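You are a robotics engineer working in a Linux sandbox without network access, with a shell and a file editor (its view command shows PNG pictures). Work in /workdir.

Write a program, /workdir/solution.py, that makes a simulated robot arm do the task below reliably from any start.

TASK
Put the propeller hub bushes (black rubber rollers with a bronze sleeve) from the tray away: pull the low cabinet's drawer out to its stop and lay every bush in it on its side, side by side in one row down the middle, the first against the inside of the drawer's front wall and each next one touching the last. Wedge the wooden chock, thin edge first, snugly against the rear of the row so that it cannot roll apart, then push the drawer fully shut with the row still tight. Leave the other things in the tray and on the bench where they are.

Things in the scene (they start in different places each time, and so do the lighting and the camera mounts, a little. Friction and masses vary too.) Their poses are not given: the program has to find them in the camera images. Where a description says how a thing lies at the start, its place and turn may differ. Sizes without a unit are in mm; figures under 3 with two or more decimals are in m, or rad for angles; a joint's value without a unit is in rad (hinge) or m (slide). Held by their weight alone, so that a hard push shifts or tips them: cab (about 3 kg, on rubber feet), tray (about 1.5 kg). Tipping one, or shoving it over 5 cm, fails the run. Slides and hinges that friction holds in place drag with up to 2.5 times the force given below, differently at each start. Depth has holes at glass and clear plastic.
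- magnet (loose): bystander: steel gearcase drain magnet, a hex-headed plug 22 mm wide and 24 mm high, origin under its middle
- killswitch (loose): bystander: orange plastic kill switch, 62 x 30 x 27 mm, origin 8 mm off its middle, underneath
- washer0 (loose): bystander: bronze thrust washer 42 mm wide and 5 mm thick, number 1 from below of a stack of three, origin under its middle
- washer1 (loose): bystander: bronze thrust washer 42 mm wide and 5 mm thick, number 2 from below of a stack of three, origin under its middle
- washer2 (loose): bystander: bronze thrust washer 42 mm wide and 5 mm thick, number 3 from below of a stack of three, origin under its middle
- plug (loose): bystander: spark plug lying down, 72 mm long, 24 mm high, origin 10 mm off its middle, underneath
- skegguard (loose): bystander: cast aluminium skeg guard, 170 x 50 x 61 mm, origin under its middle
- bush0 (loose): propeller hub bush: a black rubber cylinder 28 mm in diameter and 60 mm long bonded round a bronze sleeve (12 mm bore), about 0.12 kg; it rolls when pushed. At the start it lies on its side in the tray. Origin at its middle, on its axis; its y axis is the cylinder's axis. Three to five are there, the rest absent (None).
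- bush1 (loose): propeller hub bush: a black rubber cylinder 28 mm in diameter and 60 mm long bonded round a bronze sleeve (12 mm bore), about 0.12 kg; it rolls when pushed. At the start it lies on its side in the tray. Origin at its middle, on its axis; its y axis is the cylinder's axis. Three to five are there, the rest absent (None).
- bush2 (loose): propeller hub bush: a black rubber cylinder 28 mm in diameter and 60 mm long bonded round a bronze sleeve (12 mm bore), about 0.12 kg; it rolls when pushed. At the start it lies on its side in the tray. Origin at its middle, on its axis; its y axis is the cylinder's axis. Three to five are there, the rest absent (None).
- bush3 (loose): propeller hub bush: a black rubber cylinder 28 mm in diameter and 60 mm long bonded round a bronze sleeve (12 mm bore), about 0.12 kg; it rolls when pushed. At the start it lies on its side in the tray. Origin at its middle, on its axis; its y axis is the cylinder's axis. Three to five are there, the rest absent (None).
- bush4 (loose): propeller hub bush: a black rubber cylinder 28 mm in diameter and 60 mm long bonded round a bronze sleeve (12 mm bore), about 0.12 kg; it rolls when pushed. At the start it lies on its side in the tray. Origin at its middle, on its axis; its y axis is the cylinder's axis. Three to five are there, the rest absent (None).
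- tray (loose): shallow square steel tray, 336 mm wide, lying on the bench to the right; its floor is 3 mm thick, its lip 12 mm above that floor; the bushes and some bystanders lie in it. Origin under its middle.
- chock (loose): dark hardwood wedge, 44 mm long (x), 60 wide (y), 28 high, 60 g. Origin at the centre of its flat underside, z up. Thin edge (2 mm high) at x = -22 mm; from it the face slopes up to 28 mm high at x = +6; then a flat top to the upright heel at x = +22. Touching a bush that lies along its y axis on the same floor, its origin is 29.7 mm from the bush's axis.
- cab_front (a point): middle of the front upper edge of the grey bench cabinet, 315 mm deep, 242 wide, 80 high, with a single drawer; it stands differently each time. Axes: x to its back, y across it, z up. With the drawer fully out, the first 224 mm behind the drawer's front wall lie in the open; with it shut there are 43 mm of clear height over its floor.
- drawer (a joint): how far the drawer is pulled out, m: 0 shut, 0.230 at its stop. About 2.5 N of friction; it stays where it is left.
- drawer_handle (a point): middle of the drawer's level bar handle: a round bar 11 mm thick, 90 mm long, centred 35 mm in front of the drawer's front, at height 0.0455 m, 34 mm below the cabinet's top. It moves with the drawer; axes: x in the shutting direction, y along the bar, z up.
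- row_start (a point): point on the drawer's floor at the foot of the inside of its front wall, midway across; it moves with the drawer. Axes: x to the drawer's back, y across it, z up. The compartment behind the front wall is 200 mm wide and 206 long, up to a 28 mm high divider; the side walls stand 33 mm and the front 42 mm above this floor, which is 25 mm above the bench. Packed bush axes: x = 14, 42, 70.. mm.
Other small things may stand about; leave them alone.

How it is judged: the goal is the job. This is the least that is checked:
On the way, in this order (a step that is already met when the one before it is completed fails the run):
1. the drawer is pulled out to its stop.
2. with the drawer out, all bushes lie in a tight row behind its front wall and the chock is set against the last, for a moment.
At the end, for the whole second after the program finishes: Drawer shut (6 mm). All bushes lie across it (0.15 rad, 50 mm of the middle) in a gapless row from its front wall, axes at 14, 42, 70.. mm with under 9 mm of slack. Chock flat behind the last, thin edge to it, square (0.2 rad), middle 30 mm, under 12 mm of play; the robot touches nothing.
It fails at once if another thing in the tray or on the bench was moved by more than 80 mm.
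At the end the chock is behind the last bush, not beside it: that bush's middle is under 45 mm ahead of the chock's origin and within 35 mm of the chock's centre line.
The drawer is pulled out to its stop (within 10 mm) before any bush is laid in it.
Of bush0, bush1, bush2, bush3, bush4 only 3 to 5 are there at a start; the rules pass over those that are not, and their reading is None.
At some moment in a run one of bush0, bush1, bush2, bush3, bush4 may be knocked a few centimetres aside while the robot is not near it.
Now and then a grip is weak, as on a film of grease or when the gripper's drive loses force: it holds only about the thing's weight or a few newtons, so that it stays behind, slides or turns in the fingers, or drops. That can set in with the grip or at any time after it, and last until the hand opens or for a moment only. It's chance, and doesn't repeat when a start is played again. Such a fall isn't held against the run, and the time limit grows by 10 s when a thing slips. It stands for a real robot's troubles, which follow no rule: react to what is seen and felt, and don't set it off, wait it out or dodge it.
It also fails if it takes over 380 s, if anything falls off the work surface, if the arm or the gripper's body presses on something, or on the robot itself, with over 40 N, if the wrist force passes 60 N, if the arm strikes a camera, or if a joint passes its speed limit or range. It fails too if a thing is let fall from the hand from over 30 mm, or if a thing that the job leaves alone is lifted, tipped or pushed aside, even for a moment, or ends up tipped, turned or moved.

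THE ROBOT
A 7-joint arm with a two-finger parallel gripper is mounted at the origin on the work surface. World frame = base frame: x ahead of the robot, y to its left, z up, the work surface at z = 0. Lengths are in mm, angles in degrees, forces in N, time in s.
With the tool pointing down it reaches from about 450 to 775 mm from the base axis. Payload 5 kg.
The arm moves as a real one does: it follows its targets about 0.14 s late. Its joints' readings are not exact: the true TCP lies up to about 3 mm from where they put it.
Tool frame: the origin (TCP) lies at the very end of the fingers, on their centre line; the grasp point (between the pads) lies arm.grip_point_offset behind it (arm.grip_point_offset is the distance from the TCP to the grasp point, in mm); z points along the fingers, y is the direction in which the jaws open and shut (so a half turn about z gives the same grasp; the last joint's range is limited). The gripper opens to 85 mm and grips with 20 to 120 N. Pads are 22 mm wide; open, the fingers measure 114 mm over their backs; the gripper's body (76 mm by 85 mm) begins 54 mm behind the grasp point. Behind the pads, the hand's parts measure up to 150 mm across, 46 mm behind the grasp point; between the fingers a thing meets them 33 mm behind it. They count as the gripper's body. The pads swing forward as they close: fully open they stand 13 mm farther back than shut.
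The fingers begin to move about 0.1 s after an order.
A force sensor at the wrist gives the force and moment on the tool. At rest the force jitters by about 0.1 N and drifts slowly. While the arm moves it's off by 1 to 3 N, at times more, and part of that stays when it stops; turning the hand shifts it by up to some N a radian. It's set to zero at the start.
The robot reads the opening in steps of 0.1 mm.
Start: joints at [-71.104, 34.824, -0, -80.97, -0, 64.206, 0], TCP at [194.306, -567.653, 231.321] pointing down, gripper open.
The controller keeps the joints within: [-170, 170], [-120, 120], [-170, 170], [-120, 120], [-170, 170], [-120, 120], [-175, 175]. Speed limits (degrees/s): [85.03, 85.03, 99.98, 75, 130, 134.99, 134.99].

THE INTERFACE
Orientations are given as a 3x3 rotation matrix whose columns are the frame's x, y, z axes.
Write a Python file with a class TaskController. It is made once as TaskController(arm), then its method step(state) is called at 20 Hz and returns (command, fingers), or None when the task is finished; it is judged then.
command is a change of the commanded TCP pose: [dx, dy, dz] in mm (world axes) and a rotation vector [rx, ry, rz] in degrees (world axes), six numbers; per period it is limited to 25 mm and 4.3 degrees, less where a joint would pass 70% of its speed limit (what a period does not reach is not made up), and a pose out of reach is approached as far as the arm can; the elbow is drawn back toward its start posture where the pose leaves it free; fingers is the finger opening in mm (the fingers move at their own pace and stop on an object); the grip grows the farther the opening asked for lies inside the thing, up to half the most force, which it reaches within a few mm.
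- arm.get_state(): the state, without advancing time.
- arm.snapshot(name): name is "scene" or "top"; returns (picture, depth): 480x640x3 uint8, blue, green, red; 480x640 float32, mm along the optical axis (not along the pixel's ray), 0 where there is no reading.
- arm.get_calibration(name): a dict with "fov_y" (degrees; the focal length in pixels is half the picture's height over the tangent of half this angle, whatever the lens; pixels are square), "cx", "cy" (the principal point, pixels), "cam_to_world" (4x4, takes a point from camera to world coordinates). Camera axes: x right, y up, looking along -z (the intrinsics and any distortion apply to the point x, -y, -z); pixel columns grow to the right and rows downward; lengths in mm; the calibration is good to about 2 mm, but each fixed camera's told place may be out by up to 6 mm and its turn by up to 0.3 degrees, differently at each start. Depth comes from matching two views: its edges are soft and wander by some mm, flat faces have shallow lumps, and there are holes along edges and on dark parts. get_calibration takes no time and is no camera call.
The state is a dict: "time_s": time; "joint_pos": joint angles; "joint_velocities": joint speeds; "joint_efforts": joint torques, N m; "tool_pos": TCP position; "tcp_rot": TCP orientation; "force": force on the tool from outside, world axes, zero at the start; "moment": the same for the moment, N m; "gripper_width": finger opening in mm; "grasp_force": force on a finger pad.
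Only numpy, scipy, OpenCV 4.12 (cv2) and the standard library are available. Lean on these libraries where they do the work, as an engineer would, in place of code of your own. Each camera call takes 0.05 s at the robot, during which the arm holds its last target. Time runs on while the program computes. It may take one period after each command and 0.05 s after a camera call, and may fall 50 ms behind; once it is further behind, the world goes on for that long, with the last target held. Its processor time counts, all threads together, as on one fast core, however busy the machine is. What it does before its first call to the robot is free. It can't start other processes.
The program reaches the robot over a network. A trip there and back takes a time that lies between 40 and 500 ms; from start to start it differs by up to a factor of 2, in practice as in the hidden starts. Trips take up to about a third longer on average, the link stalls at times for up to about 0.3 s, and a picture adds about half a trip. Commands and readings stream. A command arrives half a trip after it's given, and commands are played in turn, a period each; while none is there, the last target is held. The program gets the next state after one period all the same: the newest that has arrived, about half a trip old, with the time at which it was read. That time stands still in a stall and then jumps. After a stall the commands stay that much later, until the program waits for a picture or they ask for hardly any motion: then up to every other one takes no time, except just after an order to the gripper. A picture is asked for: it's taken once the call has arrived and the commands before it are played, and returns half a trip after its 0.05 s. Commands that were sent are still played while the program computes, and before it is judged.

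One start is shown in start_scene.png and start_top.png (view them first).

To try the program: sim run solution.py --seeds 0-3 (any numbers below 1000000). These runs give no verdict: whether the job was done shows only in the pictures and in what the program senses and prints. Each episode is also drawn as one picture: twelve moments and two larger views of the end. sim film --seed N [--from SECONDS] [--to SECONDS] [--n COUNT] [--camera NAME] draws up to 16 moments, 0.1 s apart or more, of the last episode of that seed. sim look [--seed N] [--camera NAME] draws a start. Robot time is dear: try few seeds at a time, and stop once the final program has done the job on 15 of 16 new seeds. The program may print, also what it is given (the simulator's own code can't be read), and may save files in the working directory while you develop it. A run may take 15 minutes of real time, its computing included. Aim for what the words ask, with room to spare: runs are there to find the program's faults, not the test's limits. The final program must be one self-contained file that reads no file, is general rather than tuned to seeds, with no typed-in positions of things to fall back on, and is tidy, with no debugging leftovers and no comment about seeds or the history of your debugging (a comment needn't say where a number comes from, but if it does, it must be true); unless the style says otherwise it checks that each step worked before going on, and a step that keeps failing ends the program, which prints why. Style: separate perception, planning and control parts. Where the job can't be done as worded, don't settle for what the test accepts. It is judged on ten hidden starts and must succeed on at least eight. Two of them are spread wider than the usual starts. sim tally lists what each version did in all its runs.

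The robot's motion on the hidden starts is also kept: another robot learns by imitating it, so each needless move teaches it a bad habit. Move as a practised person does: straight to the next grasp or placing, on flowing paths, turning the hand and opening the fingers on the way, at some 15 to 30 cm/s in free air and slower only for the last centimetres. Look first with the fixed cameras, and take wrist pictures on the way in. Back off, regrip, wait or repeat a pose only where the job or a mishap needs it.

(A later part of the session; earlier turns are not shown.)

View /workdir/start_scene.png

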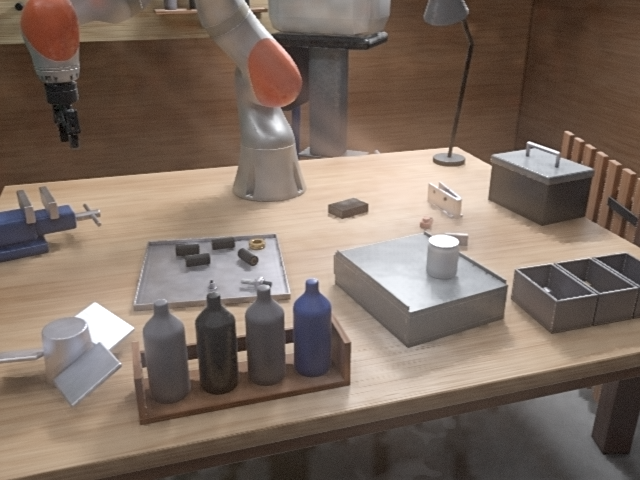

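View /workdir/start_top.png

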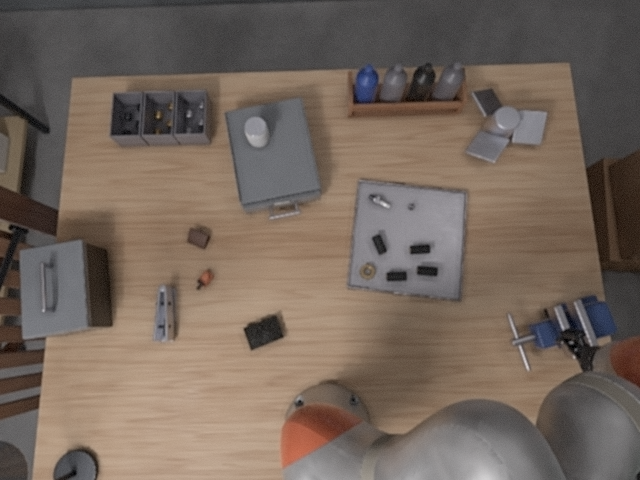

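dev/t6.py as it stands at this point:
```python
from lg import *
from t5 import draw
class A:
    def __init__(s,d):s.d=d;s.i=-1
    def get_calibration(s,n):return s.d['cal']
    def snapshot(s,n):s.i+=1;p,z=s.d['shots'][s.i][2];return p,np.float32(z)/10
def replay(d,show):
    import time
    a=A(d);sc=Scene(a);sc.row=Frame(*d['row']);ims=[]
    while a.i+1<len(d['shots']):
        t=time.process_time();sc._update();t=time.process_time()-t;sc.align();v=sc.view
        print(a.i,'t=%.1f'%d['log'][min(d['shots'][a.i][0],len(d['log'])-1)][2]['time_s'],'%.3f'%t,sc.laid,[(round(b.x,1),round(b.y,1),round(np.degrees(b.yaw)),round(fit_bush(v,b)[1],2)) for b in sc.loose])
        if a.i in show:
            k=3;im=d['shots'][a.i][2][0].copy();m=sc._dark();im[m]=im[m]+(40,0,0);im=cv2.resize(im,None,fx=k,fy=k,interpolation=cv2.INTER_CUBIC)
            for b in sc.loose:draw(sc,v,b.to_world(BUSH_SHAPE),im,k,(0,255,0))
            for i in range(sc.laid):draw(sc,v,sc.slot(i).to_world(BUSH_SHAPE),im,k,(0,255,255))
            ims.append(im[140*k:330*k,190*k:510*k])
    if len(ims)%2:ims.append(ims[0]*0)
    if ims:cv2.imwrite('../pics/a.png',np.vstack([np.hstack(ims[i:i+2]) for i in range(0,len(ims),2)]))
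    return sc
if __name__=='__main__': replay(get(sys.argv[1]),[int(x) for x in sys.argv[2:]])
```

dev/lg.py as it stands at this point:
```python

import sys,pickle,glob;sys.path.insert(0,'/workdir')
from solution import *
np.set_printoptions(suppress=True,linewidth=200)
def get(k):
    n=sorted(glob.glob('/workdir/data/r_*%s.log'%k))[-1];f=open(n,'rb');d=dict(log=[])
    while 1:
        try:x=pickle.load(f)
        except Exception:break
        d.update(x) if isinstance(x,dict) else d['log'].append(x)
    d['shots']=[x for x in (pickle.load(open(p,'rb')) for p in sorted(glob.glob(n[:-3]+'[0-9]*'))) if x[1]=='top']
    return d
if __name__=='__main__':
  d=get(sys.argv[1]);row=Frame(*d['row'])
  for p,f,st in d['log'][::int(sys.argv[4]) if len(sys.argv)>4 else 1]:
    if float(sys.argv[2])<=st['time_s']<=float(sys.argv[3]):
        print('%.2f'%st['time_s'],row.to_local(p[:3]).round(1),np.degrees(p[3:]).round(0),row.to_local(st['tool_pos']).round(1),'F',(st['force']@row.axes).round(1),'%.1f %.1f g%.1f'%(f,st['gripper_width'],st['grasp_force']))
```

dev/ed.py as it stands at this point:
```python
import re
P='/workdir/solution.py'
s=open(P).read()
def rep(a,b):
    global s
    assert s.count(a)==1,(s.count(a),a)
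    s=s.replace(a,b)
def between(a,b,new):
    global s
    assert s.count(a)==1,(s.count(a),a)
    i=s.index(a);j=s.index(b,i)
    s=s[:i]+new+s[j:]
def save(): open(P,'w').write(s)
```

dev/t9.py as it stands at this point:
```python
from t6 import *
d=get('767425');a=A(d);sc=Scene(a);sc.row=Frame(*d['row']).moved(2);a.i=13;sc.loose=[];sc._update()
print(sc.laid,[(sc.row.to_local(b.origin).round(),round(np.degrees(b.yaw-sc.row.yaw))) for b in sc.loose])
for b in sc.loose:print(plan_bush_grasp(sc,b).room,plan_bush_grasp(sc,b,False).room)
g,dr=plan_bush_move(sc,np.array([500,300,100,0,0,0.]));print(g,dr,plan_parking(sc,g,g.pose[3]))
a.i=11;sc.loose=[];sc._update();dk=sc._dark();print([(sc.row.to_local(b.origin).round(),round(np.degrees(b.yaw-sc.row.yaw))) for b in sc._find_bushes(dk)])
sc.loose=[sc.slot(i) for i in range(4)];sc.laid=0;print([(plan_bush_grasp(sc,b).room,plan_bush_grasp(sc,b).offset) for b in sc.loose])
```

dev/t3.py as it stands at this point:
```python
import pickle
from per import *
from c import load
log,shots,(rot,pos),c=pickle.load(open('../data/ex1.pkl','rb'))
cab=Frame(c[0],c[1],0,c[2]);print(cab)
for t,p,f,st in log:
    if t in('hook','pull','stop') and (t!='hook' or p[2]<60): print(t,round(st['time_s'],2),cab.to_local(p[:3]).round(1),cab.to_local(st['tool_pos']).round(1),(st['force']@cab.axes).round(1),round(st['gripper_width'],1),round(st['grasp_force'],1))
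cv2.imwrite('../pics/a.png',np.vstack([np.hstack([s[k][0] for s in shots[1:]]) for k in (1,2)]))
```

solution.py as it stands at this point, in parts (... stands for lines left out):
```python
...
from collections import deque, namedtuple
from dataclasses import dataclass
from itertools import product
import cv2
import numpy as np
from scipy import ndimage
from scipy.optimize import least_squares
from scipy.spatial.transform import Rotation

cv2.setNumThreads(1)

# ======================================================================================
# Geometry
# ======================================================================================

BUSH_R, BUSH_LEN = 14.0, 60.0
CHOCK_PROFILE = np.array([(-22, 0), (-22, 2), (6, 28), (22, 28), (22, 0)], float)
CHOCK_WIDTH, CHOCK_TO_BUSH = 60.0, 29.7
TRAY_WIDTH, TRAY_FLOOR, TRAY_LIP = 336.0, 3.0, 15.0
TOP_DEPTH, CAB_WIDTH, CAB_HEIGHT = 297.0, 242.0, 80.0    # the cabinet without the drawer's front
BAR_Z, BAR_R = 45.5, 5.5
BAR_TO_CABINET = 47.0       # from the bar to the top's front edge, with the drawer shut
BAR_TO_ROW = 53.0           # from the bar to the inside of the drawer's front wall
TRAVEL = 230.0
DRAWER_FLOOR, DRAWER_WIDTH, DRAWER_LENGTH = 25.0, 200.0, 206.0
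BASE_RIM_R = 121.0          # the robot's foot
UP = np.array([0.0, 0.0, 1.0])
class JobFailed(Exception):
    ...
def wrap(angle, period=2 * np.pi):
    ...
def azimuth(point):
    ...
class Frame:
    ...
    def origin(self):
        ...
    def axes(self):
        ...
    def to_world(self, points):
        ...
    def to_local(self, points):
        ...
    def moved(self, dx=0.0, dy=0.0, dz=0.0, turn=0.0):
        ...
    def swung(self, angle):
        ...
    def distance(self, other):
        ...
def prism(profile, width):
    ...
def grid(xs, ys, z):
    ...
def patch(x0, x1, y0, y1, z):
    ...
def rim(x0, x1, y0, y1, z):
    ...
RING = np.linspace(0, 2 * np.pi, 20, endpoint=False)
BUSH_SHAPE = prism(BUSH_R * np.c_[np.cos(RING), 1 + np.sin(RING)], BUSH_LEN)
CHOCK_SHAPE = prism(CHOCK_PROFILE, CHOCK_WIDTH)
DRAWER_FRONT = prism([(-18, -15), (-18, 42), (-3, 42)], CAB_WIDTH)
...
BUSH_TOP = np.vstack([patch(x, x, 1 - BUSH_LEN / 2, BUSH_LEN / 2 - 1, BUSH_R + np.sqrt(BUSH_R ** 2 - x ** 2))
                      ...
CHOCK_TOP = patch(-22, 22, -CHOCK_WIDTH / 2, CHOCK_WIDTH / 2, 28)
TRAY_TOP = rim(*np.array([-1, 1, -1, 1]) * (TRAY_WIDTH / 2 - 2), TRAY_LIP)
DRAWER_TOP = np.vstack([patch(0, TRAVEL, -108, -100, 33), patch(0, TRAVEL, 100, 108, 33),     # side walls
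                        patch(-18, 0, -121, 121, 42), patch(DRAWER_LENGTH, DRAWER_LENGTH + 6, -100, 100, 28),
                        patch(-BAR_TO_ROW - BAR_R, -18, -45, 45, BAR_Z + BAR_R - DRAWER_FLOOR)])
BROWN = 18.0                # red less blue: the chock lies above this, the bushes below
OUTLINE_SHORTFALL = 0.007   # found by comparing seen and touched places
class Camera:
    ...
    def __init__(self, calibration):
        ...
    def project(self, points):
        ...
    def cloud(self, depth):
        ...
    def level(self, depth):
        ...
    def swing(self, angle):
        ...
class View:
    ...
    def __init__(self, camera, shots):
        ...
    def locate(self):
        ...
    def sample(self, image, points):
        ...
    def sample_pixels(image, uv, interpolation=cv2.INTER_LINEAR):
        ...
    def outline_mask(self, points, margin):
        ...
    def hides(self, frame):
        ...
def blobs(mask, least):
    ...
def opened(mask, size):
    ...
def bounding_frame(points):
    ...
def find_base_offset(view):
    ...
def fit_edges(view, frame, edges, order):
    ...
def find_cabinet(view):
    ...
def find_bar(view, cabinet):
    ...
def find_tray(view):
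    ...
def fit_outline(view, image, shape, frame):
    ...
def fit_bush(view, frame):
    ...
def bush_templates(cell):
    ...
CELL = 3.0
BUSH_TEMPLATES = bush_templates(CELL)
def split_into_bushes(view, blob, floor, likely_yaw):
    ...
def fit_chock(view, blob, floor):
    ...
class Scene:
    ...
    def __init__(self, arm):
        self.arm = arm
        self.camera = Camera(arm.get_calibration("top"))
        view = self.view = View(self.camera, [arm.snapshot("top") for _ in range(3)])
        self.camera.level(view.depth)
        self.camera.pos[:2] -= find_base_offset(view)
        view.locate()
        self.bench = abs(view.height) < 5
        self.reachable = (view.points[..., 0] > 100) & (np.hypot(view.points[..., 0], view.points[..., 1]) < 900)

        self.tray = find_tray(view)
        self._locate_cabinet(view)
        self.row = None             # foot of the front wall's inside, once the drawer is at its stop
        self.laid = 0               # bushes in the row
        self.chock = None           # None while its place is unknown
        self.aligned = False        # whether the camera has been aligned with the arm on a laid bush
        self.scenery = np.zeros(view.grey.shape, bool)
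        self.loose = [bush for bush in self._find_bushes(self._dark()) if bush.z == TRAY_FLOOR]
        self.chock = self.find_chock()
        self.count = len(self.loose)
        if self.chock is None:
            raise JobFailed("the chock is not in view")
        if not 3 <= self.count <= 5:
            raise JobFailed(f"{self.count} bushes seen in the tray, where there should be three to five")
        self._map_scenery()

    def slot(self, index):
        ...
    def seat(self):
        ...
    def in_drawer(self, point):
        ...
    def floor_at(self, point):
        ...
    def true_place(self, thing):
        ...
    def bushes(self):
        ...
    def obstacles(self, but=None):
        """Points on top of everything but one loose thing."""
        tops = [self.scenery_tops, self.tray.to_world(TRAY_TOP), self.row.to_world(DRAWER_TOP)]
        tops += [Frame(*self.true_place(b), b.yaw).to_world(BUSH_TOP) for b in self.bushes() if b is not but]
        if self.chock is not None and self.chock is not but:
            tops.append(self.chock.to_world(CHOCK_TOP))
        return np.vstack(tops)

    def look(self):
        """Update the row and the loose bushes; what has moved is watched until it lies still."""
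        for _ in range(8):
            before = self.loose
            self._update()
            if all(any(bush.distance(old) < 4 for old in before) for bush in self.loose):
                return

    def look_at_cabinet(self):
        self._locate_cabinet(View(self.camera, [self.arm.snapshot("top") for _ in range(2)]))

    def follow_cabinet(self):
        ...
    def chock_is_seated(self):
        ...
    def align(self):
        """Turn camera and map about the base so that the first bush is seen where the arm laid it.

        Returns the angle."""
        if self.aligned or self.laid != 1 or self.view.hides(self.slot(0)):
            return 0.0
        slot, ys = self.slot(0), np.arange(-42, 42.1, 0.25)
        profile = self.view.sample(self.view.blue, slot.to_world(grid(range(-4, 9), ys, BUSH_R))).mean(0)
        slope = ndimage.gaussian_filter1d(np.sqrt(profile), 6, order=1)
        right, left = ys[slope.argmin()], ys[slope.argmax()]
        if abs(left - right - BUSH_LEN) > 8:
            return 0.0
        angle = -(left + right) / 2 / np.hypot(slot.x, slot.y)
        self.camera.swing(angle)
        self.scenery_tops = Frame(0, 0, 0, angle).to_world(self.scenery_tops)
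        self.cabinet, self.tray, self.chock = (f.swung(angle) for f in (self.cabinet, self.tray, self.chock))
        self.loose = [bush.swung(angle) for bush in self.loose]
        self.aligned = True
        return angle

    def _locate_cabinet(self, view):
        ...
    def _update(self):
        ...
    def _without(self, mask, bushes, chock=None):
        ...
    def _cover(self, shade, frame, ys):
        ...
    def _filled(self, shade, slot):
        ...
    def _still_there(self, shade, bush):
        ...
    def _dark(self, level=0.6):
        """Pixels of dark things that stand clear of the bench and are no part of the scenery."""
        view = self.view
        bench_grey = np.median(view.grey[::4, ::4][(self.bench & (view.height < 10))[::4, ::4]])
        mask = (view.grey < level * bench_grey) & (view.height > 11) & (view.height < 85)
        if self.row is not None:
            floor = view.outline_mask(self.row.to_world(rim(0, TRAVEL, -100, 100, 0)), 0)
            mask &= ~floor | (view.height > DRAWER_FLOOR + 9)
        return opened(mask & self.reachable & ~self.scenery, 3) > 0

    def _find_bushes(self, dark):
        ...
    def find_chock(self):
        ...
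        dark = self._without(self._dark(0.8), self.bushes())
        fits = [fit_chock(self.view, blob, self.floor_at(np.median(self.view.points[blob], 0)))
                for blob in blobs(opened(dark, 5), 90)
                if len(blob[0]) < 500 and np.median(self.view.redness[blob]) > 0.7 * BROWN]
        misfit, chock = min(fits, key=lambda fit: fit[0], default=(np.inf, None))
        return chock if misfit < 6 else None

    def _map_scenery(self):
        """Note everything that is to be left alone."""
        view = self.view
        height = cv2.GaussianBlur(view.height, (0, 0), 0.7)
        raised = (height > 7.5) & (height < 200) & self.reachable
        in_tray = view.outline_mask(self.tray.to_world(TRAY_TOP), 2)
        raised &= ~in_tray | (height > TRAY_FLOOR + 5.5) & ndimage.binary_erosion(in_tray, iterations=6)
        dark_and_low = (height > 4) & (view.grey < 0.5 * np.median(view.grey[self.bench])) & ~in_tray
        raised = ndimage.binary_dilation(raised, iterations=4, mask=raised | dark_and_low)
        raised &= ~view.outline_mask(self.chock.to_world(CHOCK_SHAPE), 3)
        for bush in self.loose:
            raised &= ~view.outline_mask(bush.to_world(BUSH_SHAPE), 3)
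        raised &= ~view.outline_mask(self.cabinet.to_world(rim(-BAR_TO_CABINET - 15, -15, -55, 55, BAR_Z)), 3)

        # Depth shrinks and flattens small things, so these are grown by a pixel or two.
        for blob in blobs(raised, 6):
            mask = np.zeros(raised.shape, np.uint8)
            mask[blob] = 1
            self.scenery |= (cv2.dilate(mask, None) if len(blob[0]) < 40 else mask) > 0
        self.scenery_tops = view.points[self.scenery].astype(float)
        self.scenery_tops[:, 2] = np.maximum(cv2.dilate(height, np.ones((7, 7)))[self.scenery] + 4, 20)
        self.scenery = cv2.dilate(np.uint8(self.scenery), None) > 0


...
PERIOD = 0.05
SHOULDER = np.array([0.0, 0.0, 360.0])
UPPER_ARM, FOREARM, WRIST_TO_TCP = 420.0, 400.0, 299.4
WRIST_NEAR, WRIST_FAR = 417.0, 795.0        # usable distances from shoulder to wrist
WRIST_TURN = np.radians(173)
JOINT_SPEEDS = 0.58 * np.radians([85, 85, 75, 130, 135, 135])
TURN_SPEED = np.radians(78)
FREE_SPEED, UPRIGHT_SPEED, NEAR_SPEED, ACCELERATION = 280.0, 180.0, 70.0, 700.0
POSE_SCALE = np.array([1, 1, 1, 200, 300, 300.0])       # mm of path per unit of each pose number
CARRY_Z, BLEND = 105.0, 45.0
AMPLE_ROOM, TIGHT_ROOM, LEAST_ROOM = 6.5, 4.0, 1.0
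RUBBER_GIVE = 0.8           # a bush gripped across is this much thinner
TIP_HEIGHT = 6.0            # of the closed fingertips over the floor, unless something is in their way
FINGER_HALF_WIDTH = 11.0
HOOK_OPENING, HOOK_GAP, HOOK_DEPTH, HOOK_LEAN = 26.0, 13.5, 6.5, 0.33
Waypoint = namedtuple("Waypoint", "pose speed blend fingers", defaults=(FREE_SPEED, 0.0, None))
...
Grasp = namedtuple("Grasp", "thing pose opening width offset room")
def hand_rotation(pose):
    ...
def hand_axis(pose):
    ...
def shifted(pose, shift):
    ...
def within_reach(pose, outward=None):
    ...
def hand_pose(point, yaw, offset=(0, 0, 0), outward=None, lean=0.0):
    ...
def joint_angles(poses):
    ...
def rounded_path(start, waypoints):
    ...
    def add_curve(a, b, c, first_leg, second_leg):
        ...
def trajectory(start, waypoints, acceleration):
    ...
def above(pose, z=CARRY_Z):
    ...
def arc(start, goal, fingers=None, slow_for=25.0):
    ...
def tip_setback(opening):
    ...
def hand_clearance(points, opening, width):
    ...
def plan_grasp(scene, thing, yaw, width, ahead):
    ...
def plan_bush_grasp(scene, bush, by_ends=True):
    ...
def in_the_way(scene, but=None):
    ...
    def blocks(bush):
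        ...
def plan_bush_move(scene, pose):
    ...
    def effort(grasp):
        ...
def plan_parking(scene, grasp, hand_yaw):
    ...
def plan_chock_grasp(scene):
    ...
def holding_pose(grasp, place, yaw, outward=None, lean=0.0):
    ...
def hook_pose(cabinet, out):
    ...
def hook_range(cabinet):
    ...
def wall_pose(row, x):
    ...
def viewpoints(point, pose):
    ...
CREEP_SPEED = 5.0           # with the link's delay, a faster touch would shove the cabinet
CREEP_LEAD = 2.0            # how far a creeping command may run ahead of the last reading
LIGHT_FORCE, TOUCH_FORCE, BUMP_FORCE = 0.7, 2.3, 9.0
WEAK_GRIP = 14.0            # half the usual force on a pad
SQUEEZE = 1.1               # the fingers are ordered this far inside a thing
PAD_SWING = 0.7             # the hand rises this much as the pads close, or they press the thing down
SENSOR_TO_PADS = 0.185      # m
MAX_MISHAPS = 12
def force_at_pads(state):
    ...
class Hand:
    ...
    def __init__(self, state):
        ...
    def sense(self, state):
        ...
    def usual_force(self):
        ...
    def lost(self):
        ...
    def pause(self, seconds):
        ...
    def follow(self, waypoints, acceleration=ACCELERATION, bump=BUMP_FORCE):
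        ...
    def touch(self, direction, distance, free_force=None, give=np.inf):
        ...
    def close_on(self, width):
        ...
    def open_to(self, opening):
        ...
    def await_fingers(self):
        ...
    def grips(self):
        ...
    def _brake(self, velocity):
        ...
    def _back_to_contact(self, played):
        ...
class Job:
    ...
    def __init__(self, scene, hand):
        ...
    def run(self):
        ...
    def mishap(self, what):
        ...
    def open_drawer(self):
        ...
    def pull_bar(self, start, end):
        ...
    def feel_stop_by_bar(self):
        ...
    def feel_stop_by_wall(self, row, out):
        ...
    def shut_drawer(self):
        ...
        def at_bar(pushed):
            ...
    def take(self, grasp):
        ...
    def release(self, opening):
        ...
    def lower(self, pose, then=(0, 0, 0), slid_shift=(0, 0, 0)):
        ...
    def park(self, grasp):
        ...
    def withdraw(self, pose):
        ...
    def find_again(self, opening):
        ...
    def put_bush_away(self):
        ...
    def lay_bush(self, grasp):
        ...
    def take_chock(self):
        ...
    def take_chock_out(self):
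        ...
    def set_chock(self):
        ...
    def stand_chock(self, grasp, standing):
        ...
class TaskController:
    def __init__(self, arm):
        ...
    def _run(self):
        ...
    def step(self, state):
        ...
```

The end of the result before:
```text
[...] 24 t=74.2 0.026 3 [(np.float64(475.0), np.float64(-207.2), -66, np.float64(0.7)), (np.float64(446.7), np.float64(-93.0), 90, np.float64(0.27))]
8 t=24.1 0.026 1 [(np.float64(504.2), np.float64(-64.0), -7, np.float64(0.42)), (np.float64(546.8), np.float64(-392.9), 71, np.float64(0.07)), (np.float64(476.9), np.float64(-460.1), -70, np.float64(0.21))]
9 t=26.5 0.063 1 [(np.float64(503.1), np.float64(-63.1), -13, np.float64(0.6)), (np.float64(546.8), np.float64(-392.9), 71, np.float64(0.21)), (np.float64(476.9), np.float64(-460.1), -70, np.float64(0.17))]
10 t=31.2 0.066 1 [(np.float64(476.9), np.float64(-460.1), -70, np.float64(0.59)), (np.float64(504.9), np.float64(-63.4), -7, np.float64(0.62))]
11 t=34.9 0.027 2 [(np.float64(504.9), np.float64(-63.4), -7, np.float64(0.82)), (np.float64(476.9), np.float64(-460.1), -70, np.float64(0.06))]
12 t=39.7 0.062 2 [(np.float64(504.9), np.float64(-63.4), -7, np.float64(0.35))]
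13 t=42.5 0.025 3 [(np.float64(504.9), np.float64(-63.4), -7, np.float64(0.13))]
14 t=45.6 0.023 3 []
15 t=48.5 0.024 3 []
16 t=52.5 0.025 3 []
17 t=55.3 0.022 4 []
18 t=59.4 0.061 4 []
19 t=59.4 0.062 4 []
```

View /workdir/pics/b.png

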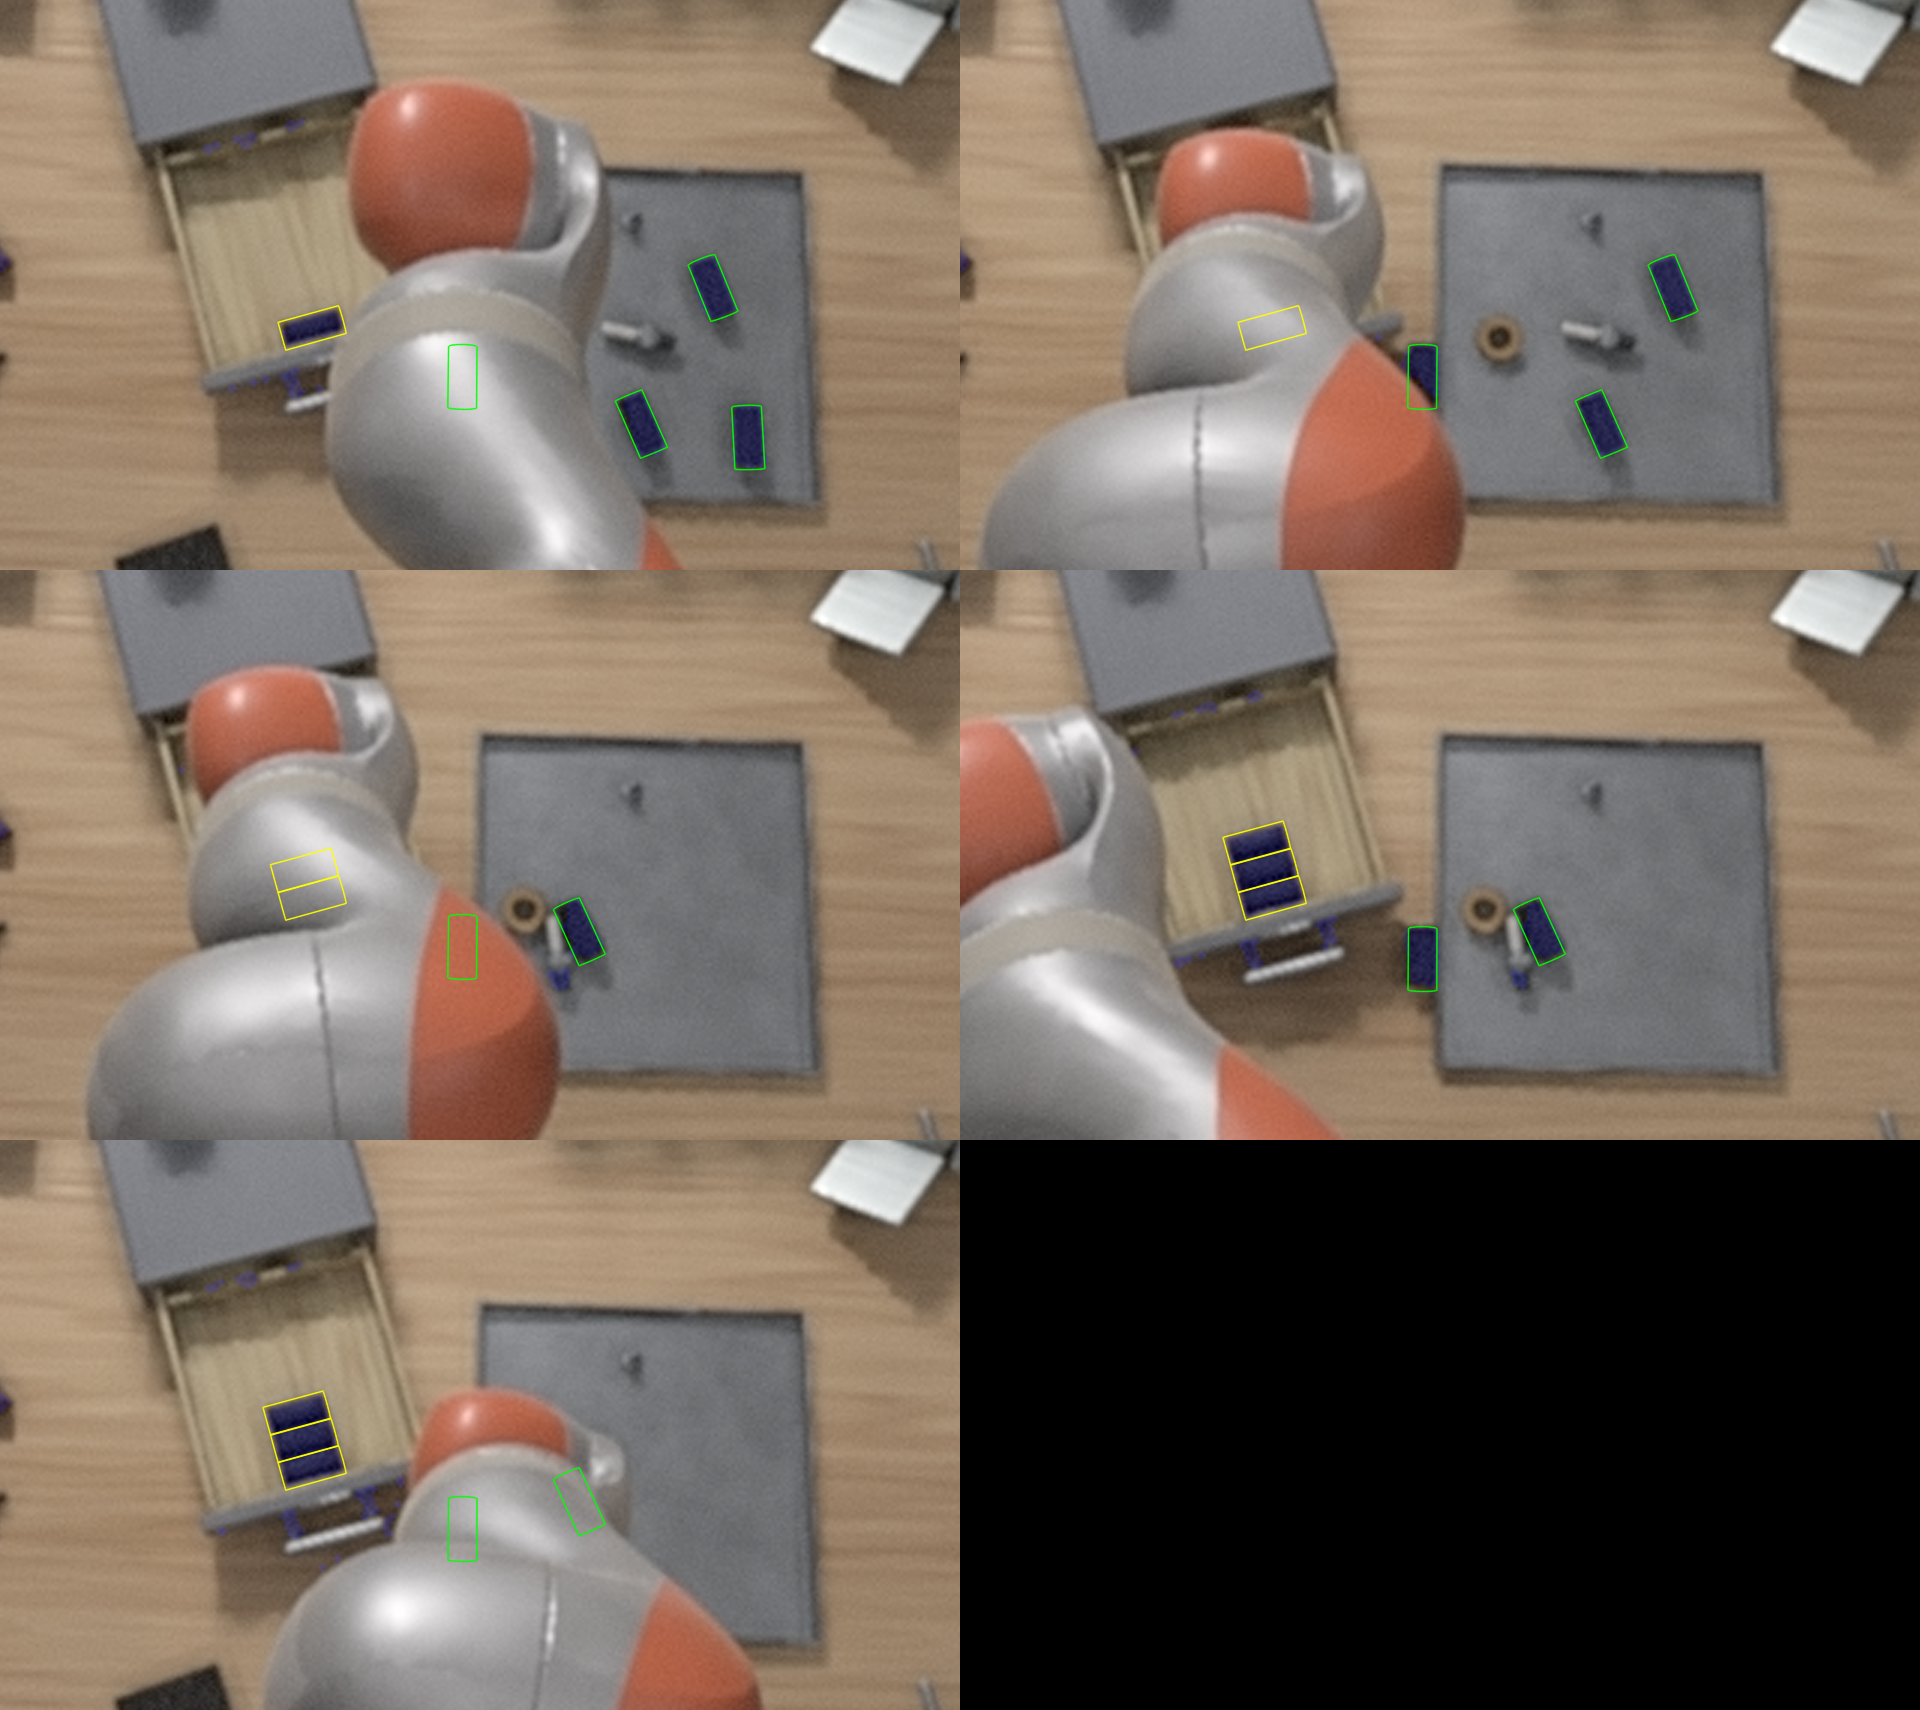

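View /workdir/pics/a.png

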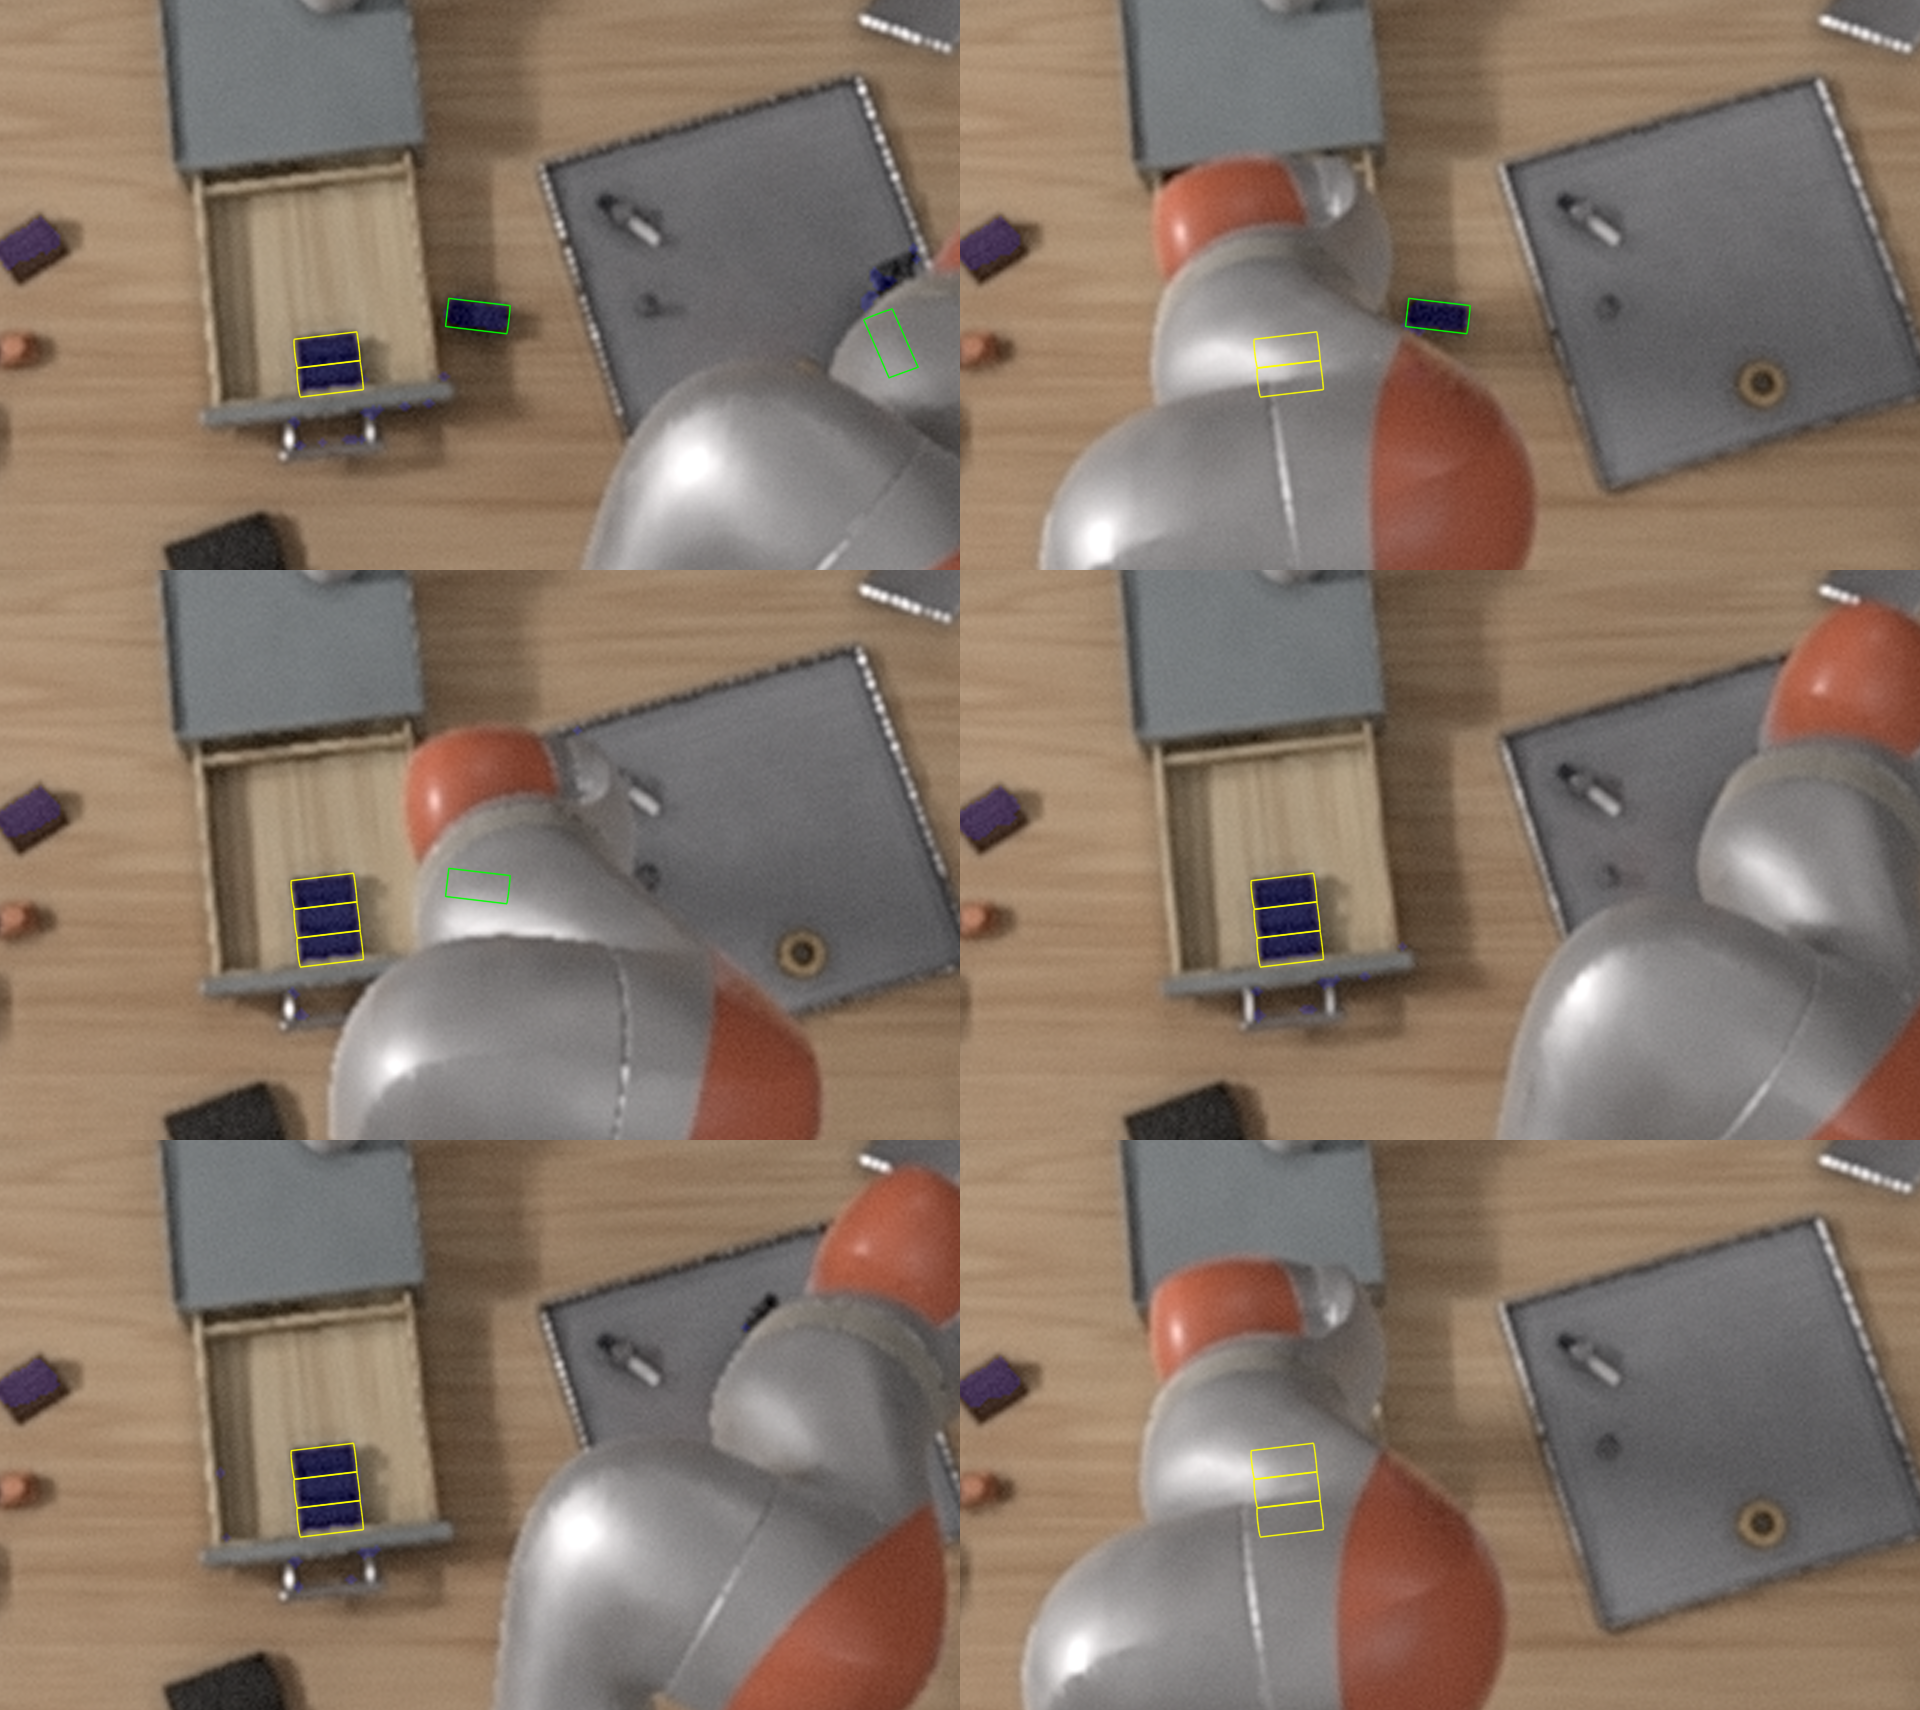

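```bash
cd /workdir/dev; python3 t6.py 409487 17 18 | tail -1; tail -45 ../data/err.txt | awk '{printf "%s%s:%s ", ($2==0?"\n":""), $1,$7}'; echo; python3 lg.py 409568 49.8 51.3 2 | cut -c1-150
```

View /workdir/pics/a.png

```text
19 t=59.4 0.063 4 []
686:3.61 708:-1.52 686:4.74 624:-7.25 686:0.33 624:0.60 624:5.03 708:-4.47 624:0.93 
695:0.81 
675:2.51 
705:2.15 
718:-0.00 675:4.54 
695:4.23 705:-8.25 675:3.42 675:4.03 718:2.80 695:0.58 718:5.44 695:2.11 
705:0.25 705:0.44 705:0.20 705:2.93 
602:5.21 603:3.47 603:-8.25 603:5.72 603:5.60 603:3.00 
602:3.05 602:1.12 602:0.59 602:2.25 602:1.22 
650:3.52 
701:0.06 650:3.28 650:4.13 702:2.82 650:6.18 702:1.56 702:1.32 
49.88 [ -70.3 -129.    -2. ] [89.  0.  0.] [ -70.3 -129.    -0.6] F [-0.8  3.5  0.2] 76.0 76.0 g0.0
49.98 [ -70.3 -129.    -2.5] [89.  0.  0.] [ -70.3 -129.    -0.8] F [-0.8  3.7  0.4] 76.0 76.0 g0.0
50.07 [ -70.3 -129.    -3. ] [89.  0.  0.] [ -70.3 -129.    -1.1] F [-0.6  3.8  0.2] 76.0 76.0 g0.0
50.17 [ -70.3 -129.    -3.5] [89.  0.  0.] [ -70.3 -129.    -1.6] F [-0.7  3.6  0.3] 76.0 76.0 g0.0
50.27 [ -70.3 -129.    -4. ] [89.  0.  0.] [ -70.3 -129.    -2.1] F [-0.7  3.7  0.3] 76.0 76.0 g0.0
50.38 [ -70.3 -129.    -4.5] [89.  0.  0.] [ -70.3 -129.    -2.6] F [-0.8  3.6  0.4] 76.0 76.0 g0.0
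50.48 [ -70.3 -129.    -5. ] [89.  0.  0.] [ -70.3 -129.    -3.1] F [-0.7  3.6  0.5] 76.0 76.0 g0.0
50.58 [ -70.3 -129.    -5.5] [89.  0.  0.] [ -70.3 -129.    -3.6] F [-0.8  3.7  0.5] 76.0 76.0 g0.0
50.67 [ -70.3 -129.    -6. ] [89.  0.  0.] [ -70.3 -129.    -4.1] F [-0.5  3.6  0.4] 76.0 76.0 g0.0
50.77 [ -70.3 -129.    -6.5] [89.  0.  0.] [ -70.3 -129.    -4.6] F [-0.8  3.4  0.4] 76.0 76.0 g0.0
50.87 [ -70.3 -129.    -7. ] [89.  0.  0.] [ -70.3 -129.    -5.1] F [-0.4  3.6  0.4] 76.0 76.0 g0.0
50.98 [ -70.3 -129.    -7.5] [89.  0.  0.] [ -70.3 -129.    -5.6] F [-0.7  3.8  0.5] 76.0 76.0 g0.0
51.08 [ -70.3 -129.    -8. ] [89.  0.  0.] [ -70.3 -129.    -6.1] F [-0.6  3.8  0.6] 76.0 76.0 g0.2
51.17 [ -70.3 -129.    -2.9] [89.  0.  0.] [ -70.2 -129.    -6.6] F [-0.6  3.8  3. ] 58.9 76.0 g1.3
51.27 [ -70.3 -129.    -2.9] [89.  0.  0.] [ -70.1 -129.1   -7. ] F [-0.4  4.1  5.6] 58.9 76.0 g2.8
```

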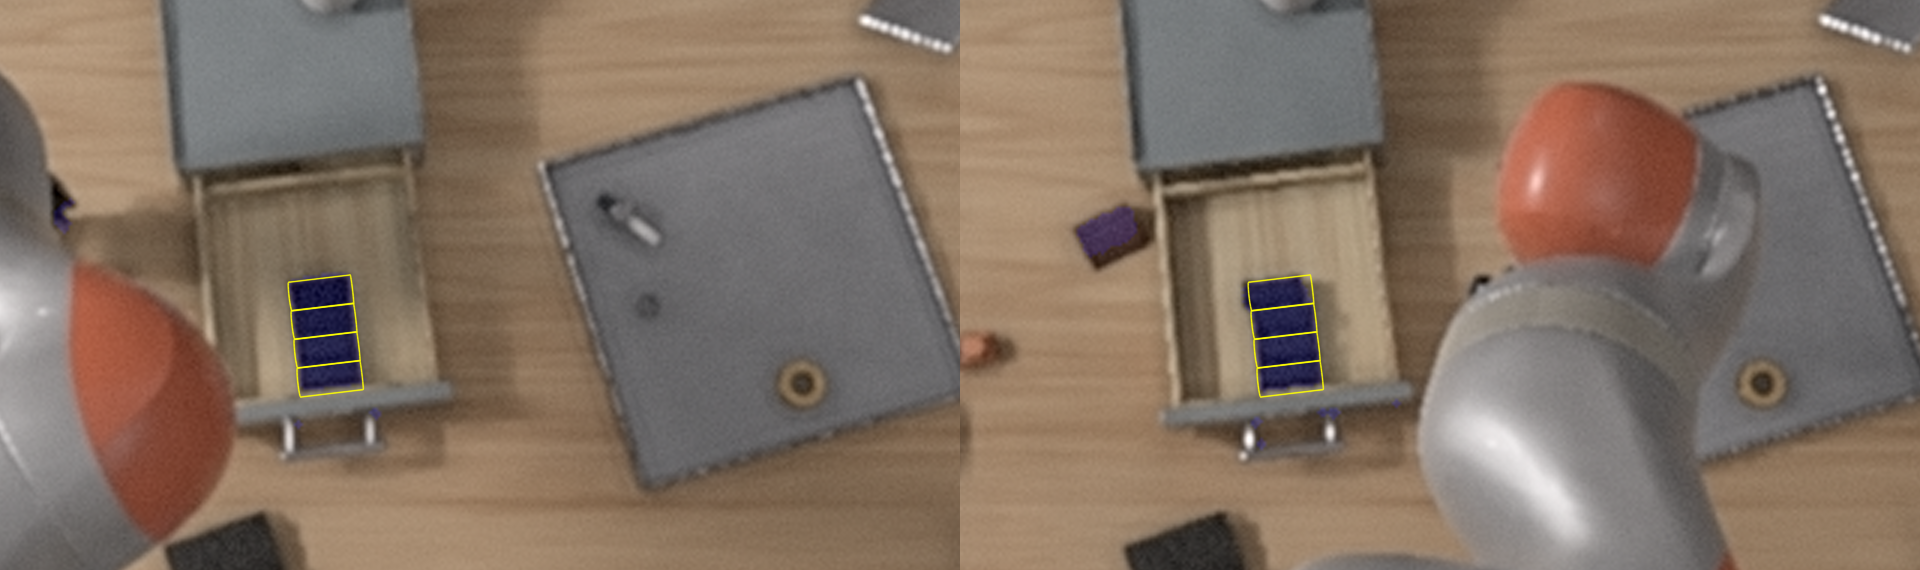

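```bash
cd /workdir/dev; cat > e21.py <<'EOF'
from ed import *
rep('''        self.scenery = np.zeros(view.grey.shape, bool)
        self.loose = [''','''        self.disturbed = False      # whether a bush has moved by itself, perhaps taking something along
        self.in_tray = view.outline_mask(self.tray.to_world(TRAY_TOP), 2)
        self.scenery = np.zeros(view.grey.shape, bool)
        self.scenery_tops = np.zeros_like(view.points)
        self.loose = [''')
rep('''        self._map_scenery()
''','''        self._map_scenery(self.reachable)
''')
rep("tops = [self.scenery_tops, self.tray","tops = [self.scenery_tops[self.scenery], self.tray")
rep('''            if all(any(bush.distance(old) < 4 for old in before) for bush in self.loose):
                return
''','''            if all(any(bush.distance(old) < 4 for old in before) for bush in self.loose):
                break
            self.disturbed = True
        if self.disturbed:
            near_arm = cv2.dilate(np.uint8((self.view.height > 40) | (self.view.depth == 0)), np.ones((21, 21))) > 0
            self._map_scenery(self.in_tray & ~near_arm)
''')
rep("        self.scenery_tops = Frame(0, 0, 0, angle).to_world(self.scenery_tops)\n","        self.scenery_tops[self.scenery] = Frame(0, 0, 0, angle).to_world(self.scenery_tops[self.scenery])\n")
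rep('''        """Pixels of dark things that stand clear of the bench and are no part of the scenery."""''','''        """Pixels of dark things that stand clear of the bench, less the scenery outside the tray."""''')
rep('''        return opened(mask & self.reachable & ~self.scenery, 3) > 0''','''        mask &= self.in_tray | (cv2.dilate(np.uint8(self.scenery), None) == 0)
        return opened(mask & self.reachable, 3) > 0''')
between('''    def _map_scenery(self):''','''

# ======================================================================================
# Planning''','''    def _map_scenery(self, region):
        """Note everything in a region of the picture that is to be left alone."""
        view = self.view
        height = cv2.GaussianBlur(view.height, (0, 0), 0.7)
        raised = (height > 7.5) & (height < 200) & region
        raised &= ~self.in_tray | (height > TRAY_FLOOR + 5.5) & (cv2.erode(np.uint8(self.in_tray), np.ones((11, 11))) > 0)
        dark_and_low = (height > 4) & (view.grey < 0.5 * np.median(view.grey[self.bench])) & ~self.in_tray & region
        raised = ndimage.binary_dilation(raised, iterations=4, mask=raised | dark_and_low)
        handle = self.cabinet.to_world(rim(-BAR_TO_CABINET - 15, -15, -55, 55, BAR_Z))
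        known = [handle] + [bush.to_world(BUSH_SHAPE) for bush in self.loose]
        for corners in known + ([self.chock.to_world(CHOCK_SHAPE)] if self.chock else []):
            raised &= ~view.outline_mask(corners, 3)

        # Depth shrinks and flattens small things, so these are grown by a pixel or two.
        found = np.zeros(raised.shape, bool)
        for blob in blobs(raised, 6):
            mask = np.zeros(raised.shape, np.uint8)
            mask[blob] = 1
            found |= (cv2.dilate(mask, None) if len(blob[0]) < 40 else mask) > 0
        self.scenery = self.scenery & ~region | found
        self.scenery_tops[found] = view.points[found]
        self.scenery_tops[found, 2] = np.maximum(cv2.dilate(height, np.ones((7, 7)))[found] + 4, 20)
''')
save()
EOF
python3 e21.py
cat > t9.py <<'EOF'
from t6 import *
import time
ims=[]
for n in sorted(glob.glob('/workdir/data/r_*.log'))[-24:]:
    k=n[-10:-4];d=get(k)
    if 'row' not in d or len(d['shots'])<6: continue
    a=A(d)
    try: sc=Scene(a)
    except JobFailed as e: print(k,e);continue
    sc.row=Frame(*d['row']);s0=sc.scenery&sc.in_tray;out=[]
    sc0=sc.scenery.copy();ever=np.zeros_like(s0);T=0
    while a.i+1<len(d['shots']):
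        v=sc.view=View(sc.camera,[a.snapshot('top')])
        allb=sc._find_bushes(sc._without(sc._dark(),[]))
        on=[b for b in allb if b.z==TRAY_FLOOR and v.sample(np.float32(s0),b.to_world(grid(range(-8,9,2),range(-20,21,2),14))).mean()>.3 and not v.hides(b)]
        sc.loose=allb;t=time.process_time()
        near=cv2.dilate(np.uint8((v.height>40)|(v.depth==0)),np.ones((21,21)))>0
        sc._map_scenery(sc.in_tray&~near);T=max(T,time.process_time()-t)
        new=sc.scenery&sc.in_tray&~ndimage.binary_dilation(s0,iterations=3);ever|=new
        out.append('%d%s'%(new.sum(),'!'*len(on)))
    print(k,s0.sum(),'%.3f'%T,' '.join(out))
    im=d['shots'][0][2][0].copy();im[s0]=(0,255,0);im[ever]=(0,0,255);ims.append(im[140:340,300:520])
while len(ims)%6:ims.append(ims[0]*0)
cv2.imwrite('../pics/a.png',np.vstack([np.hstack(ims[i:i+6]) for i in range(0,len(ims),6)]))
EOF
python3 t9.py
```

View /workdir/pics/a.png

```text
347920 310 0.017 0 0 0 0 0 0 0 0 0 0 0 0 0 0 0 0 0 0 0 0 0 0 0 0 0 0 0
644904 296 0.017 0 0 0 0 0 0 0 0 0 0 0
645045 310 0.017 22 24 0 44 60 60 39 39 0
645065 371 0.017 0 0 0 0 0 0 0 0 33 0 0 0 22 0
846033 324 0.017 22 0 26 26 0 0 0 0 0 0 0 0 0 50 0
846140 353 0.017 0 0 0 0 0 0 0 0 0 0 0 0 0 0 0 0 0
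846212 373 0.016 0 0 0 0 0 0 0 0 0 0 45 45 45 45 45
846282 307 0.017 0 0 0 0 0 0 0 0 0 0 0 0 0 0 0 0 0 0 0 0 0 0 0 0 0 0 0 0 0 0 0 0
866605 325 0.017 0 0 0 0 0 0 0 0 0 0 0 0 0 0 35 0 0 0 0 0 0 1 0 24 0
210532 310 0.014 0 0 0 0 0 0 0 0 0 0 0 0 0 0 0 0 0 0 0 0 0
409487 369 0.017 25 25 0 0 0 0 0 0 0 0 0 0 0 0 0 0 0
409568 346 0.017 0 0 0 27 29 27 16 0 0 0 48 19 0 1 1 96 75 75 91 91 118 101
```

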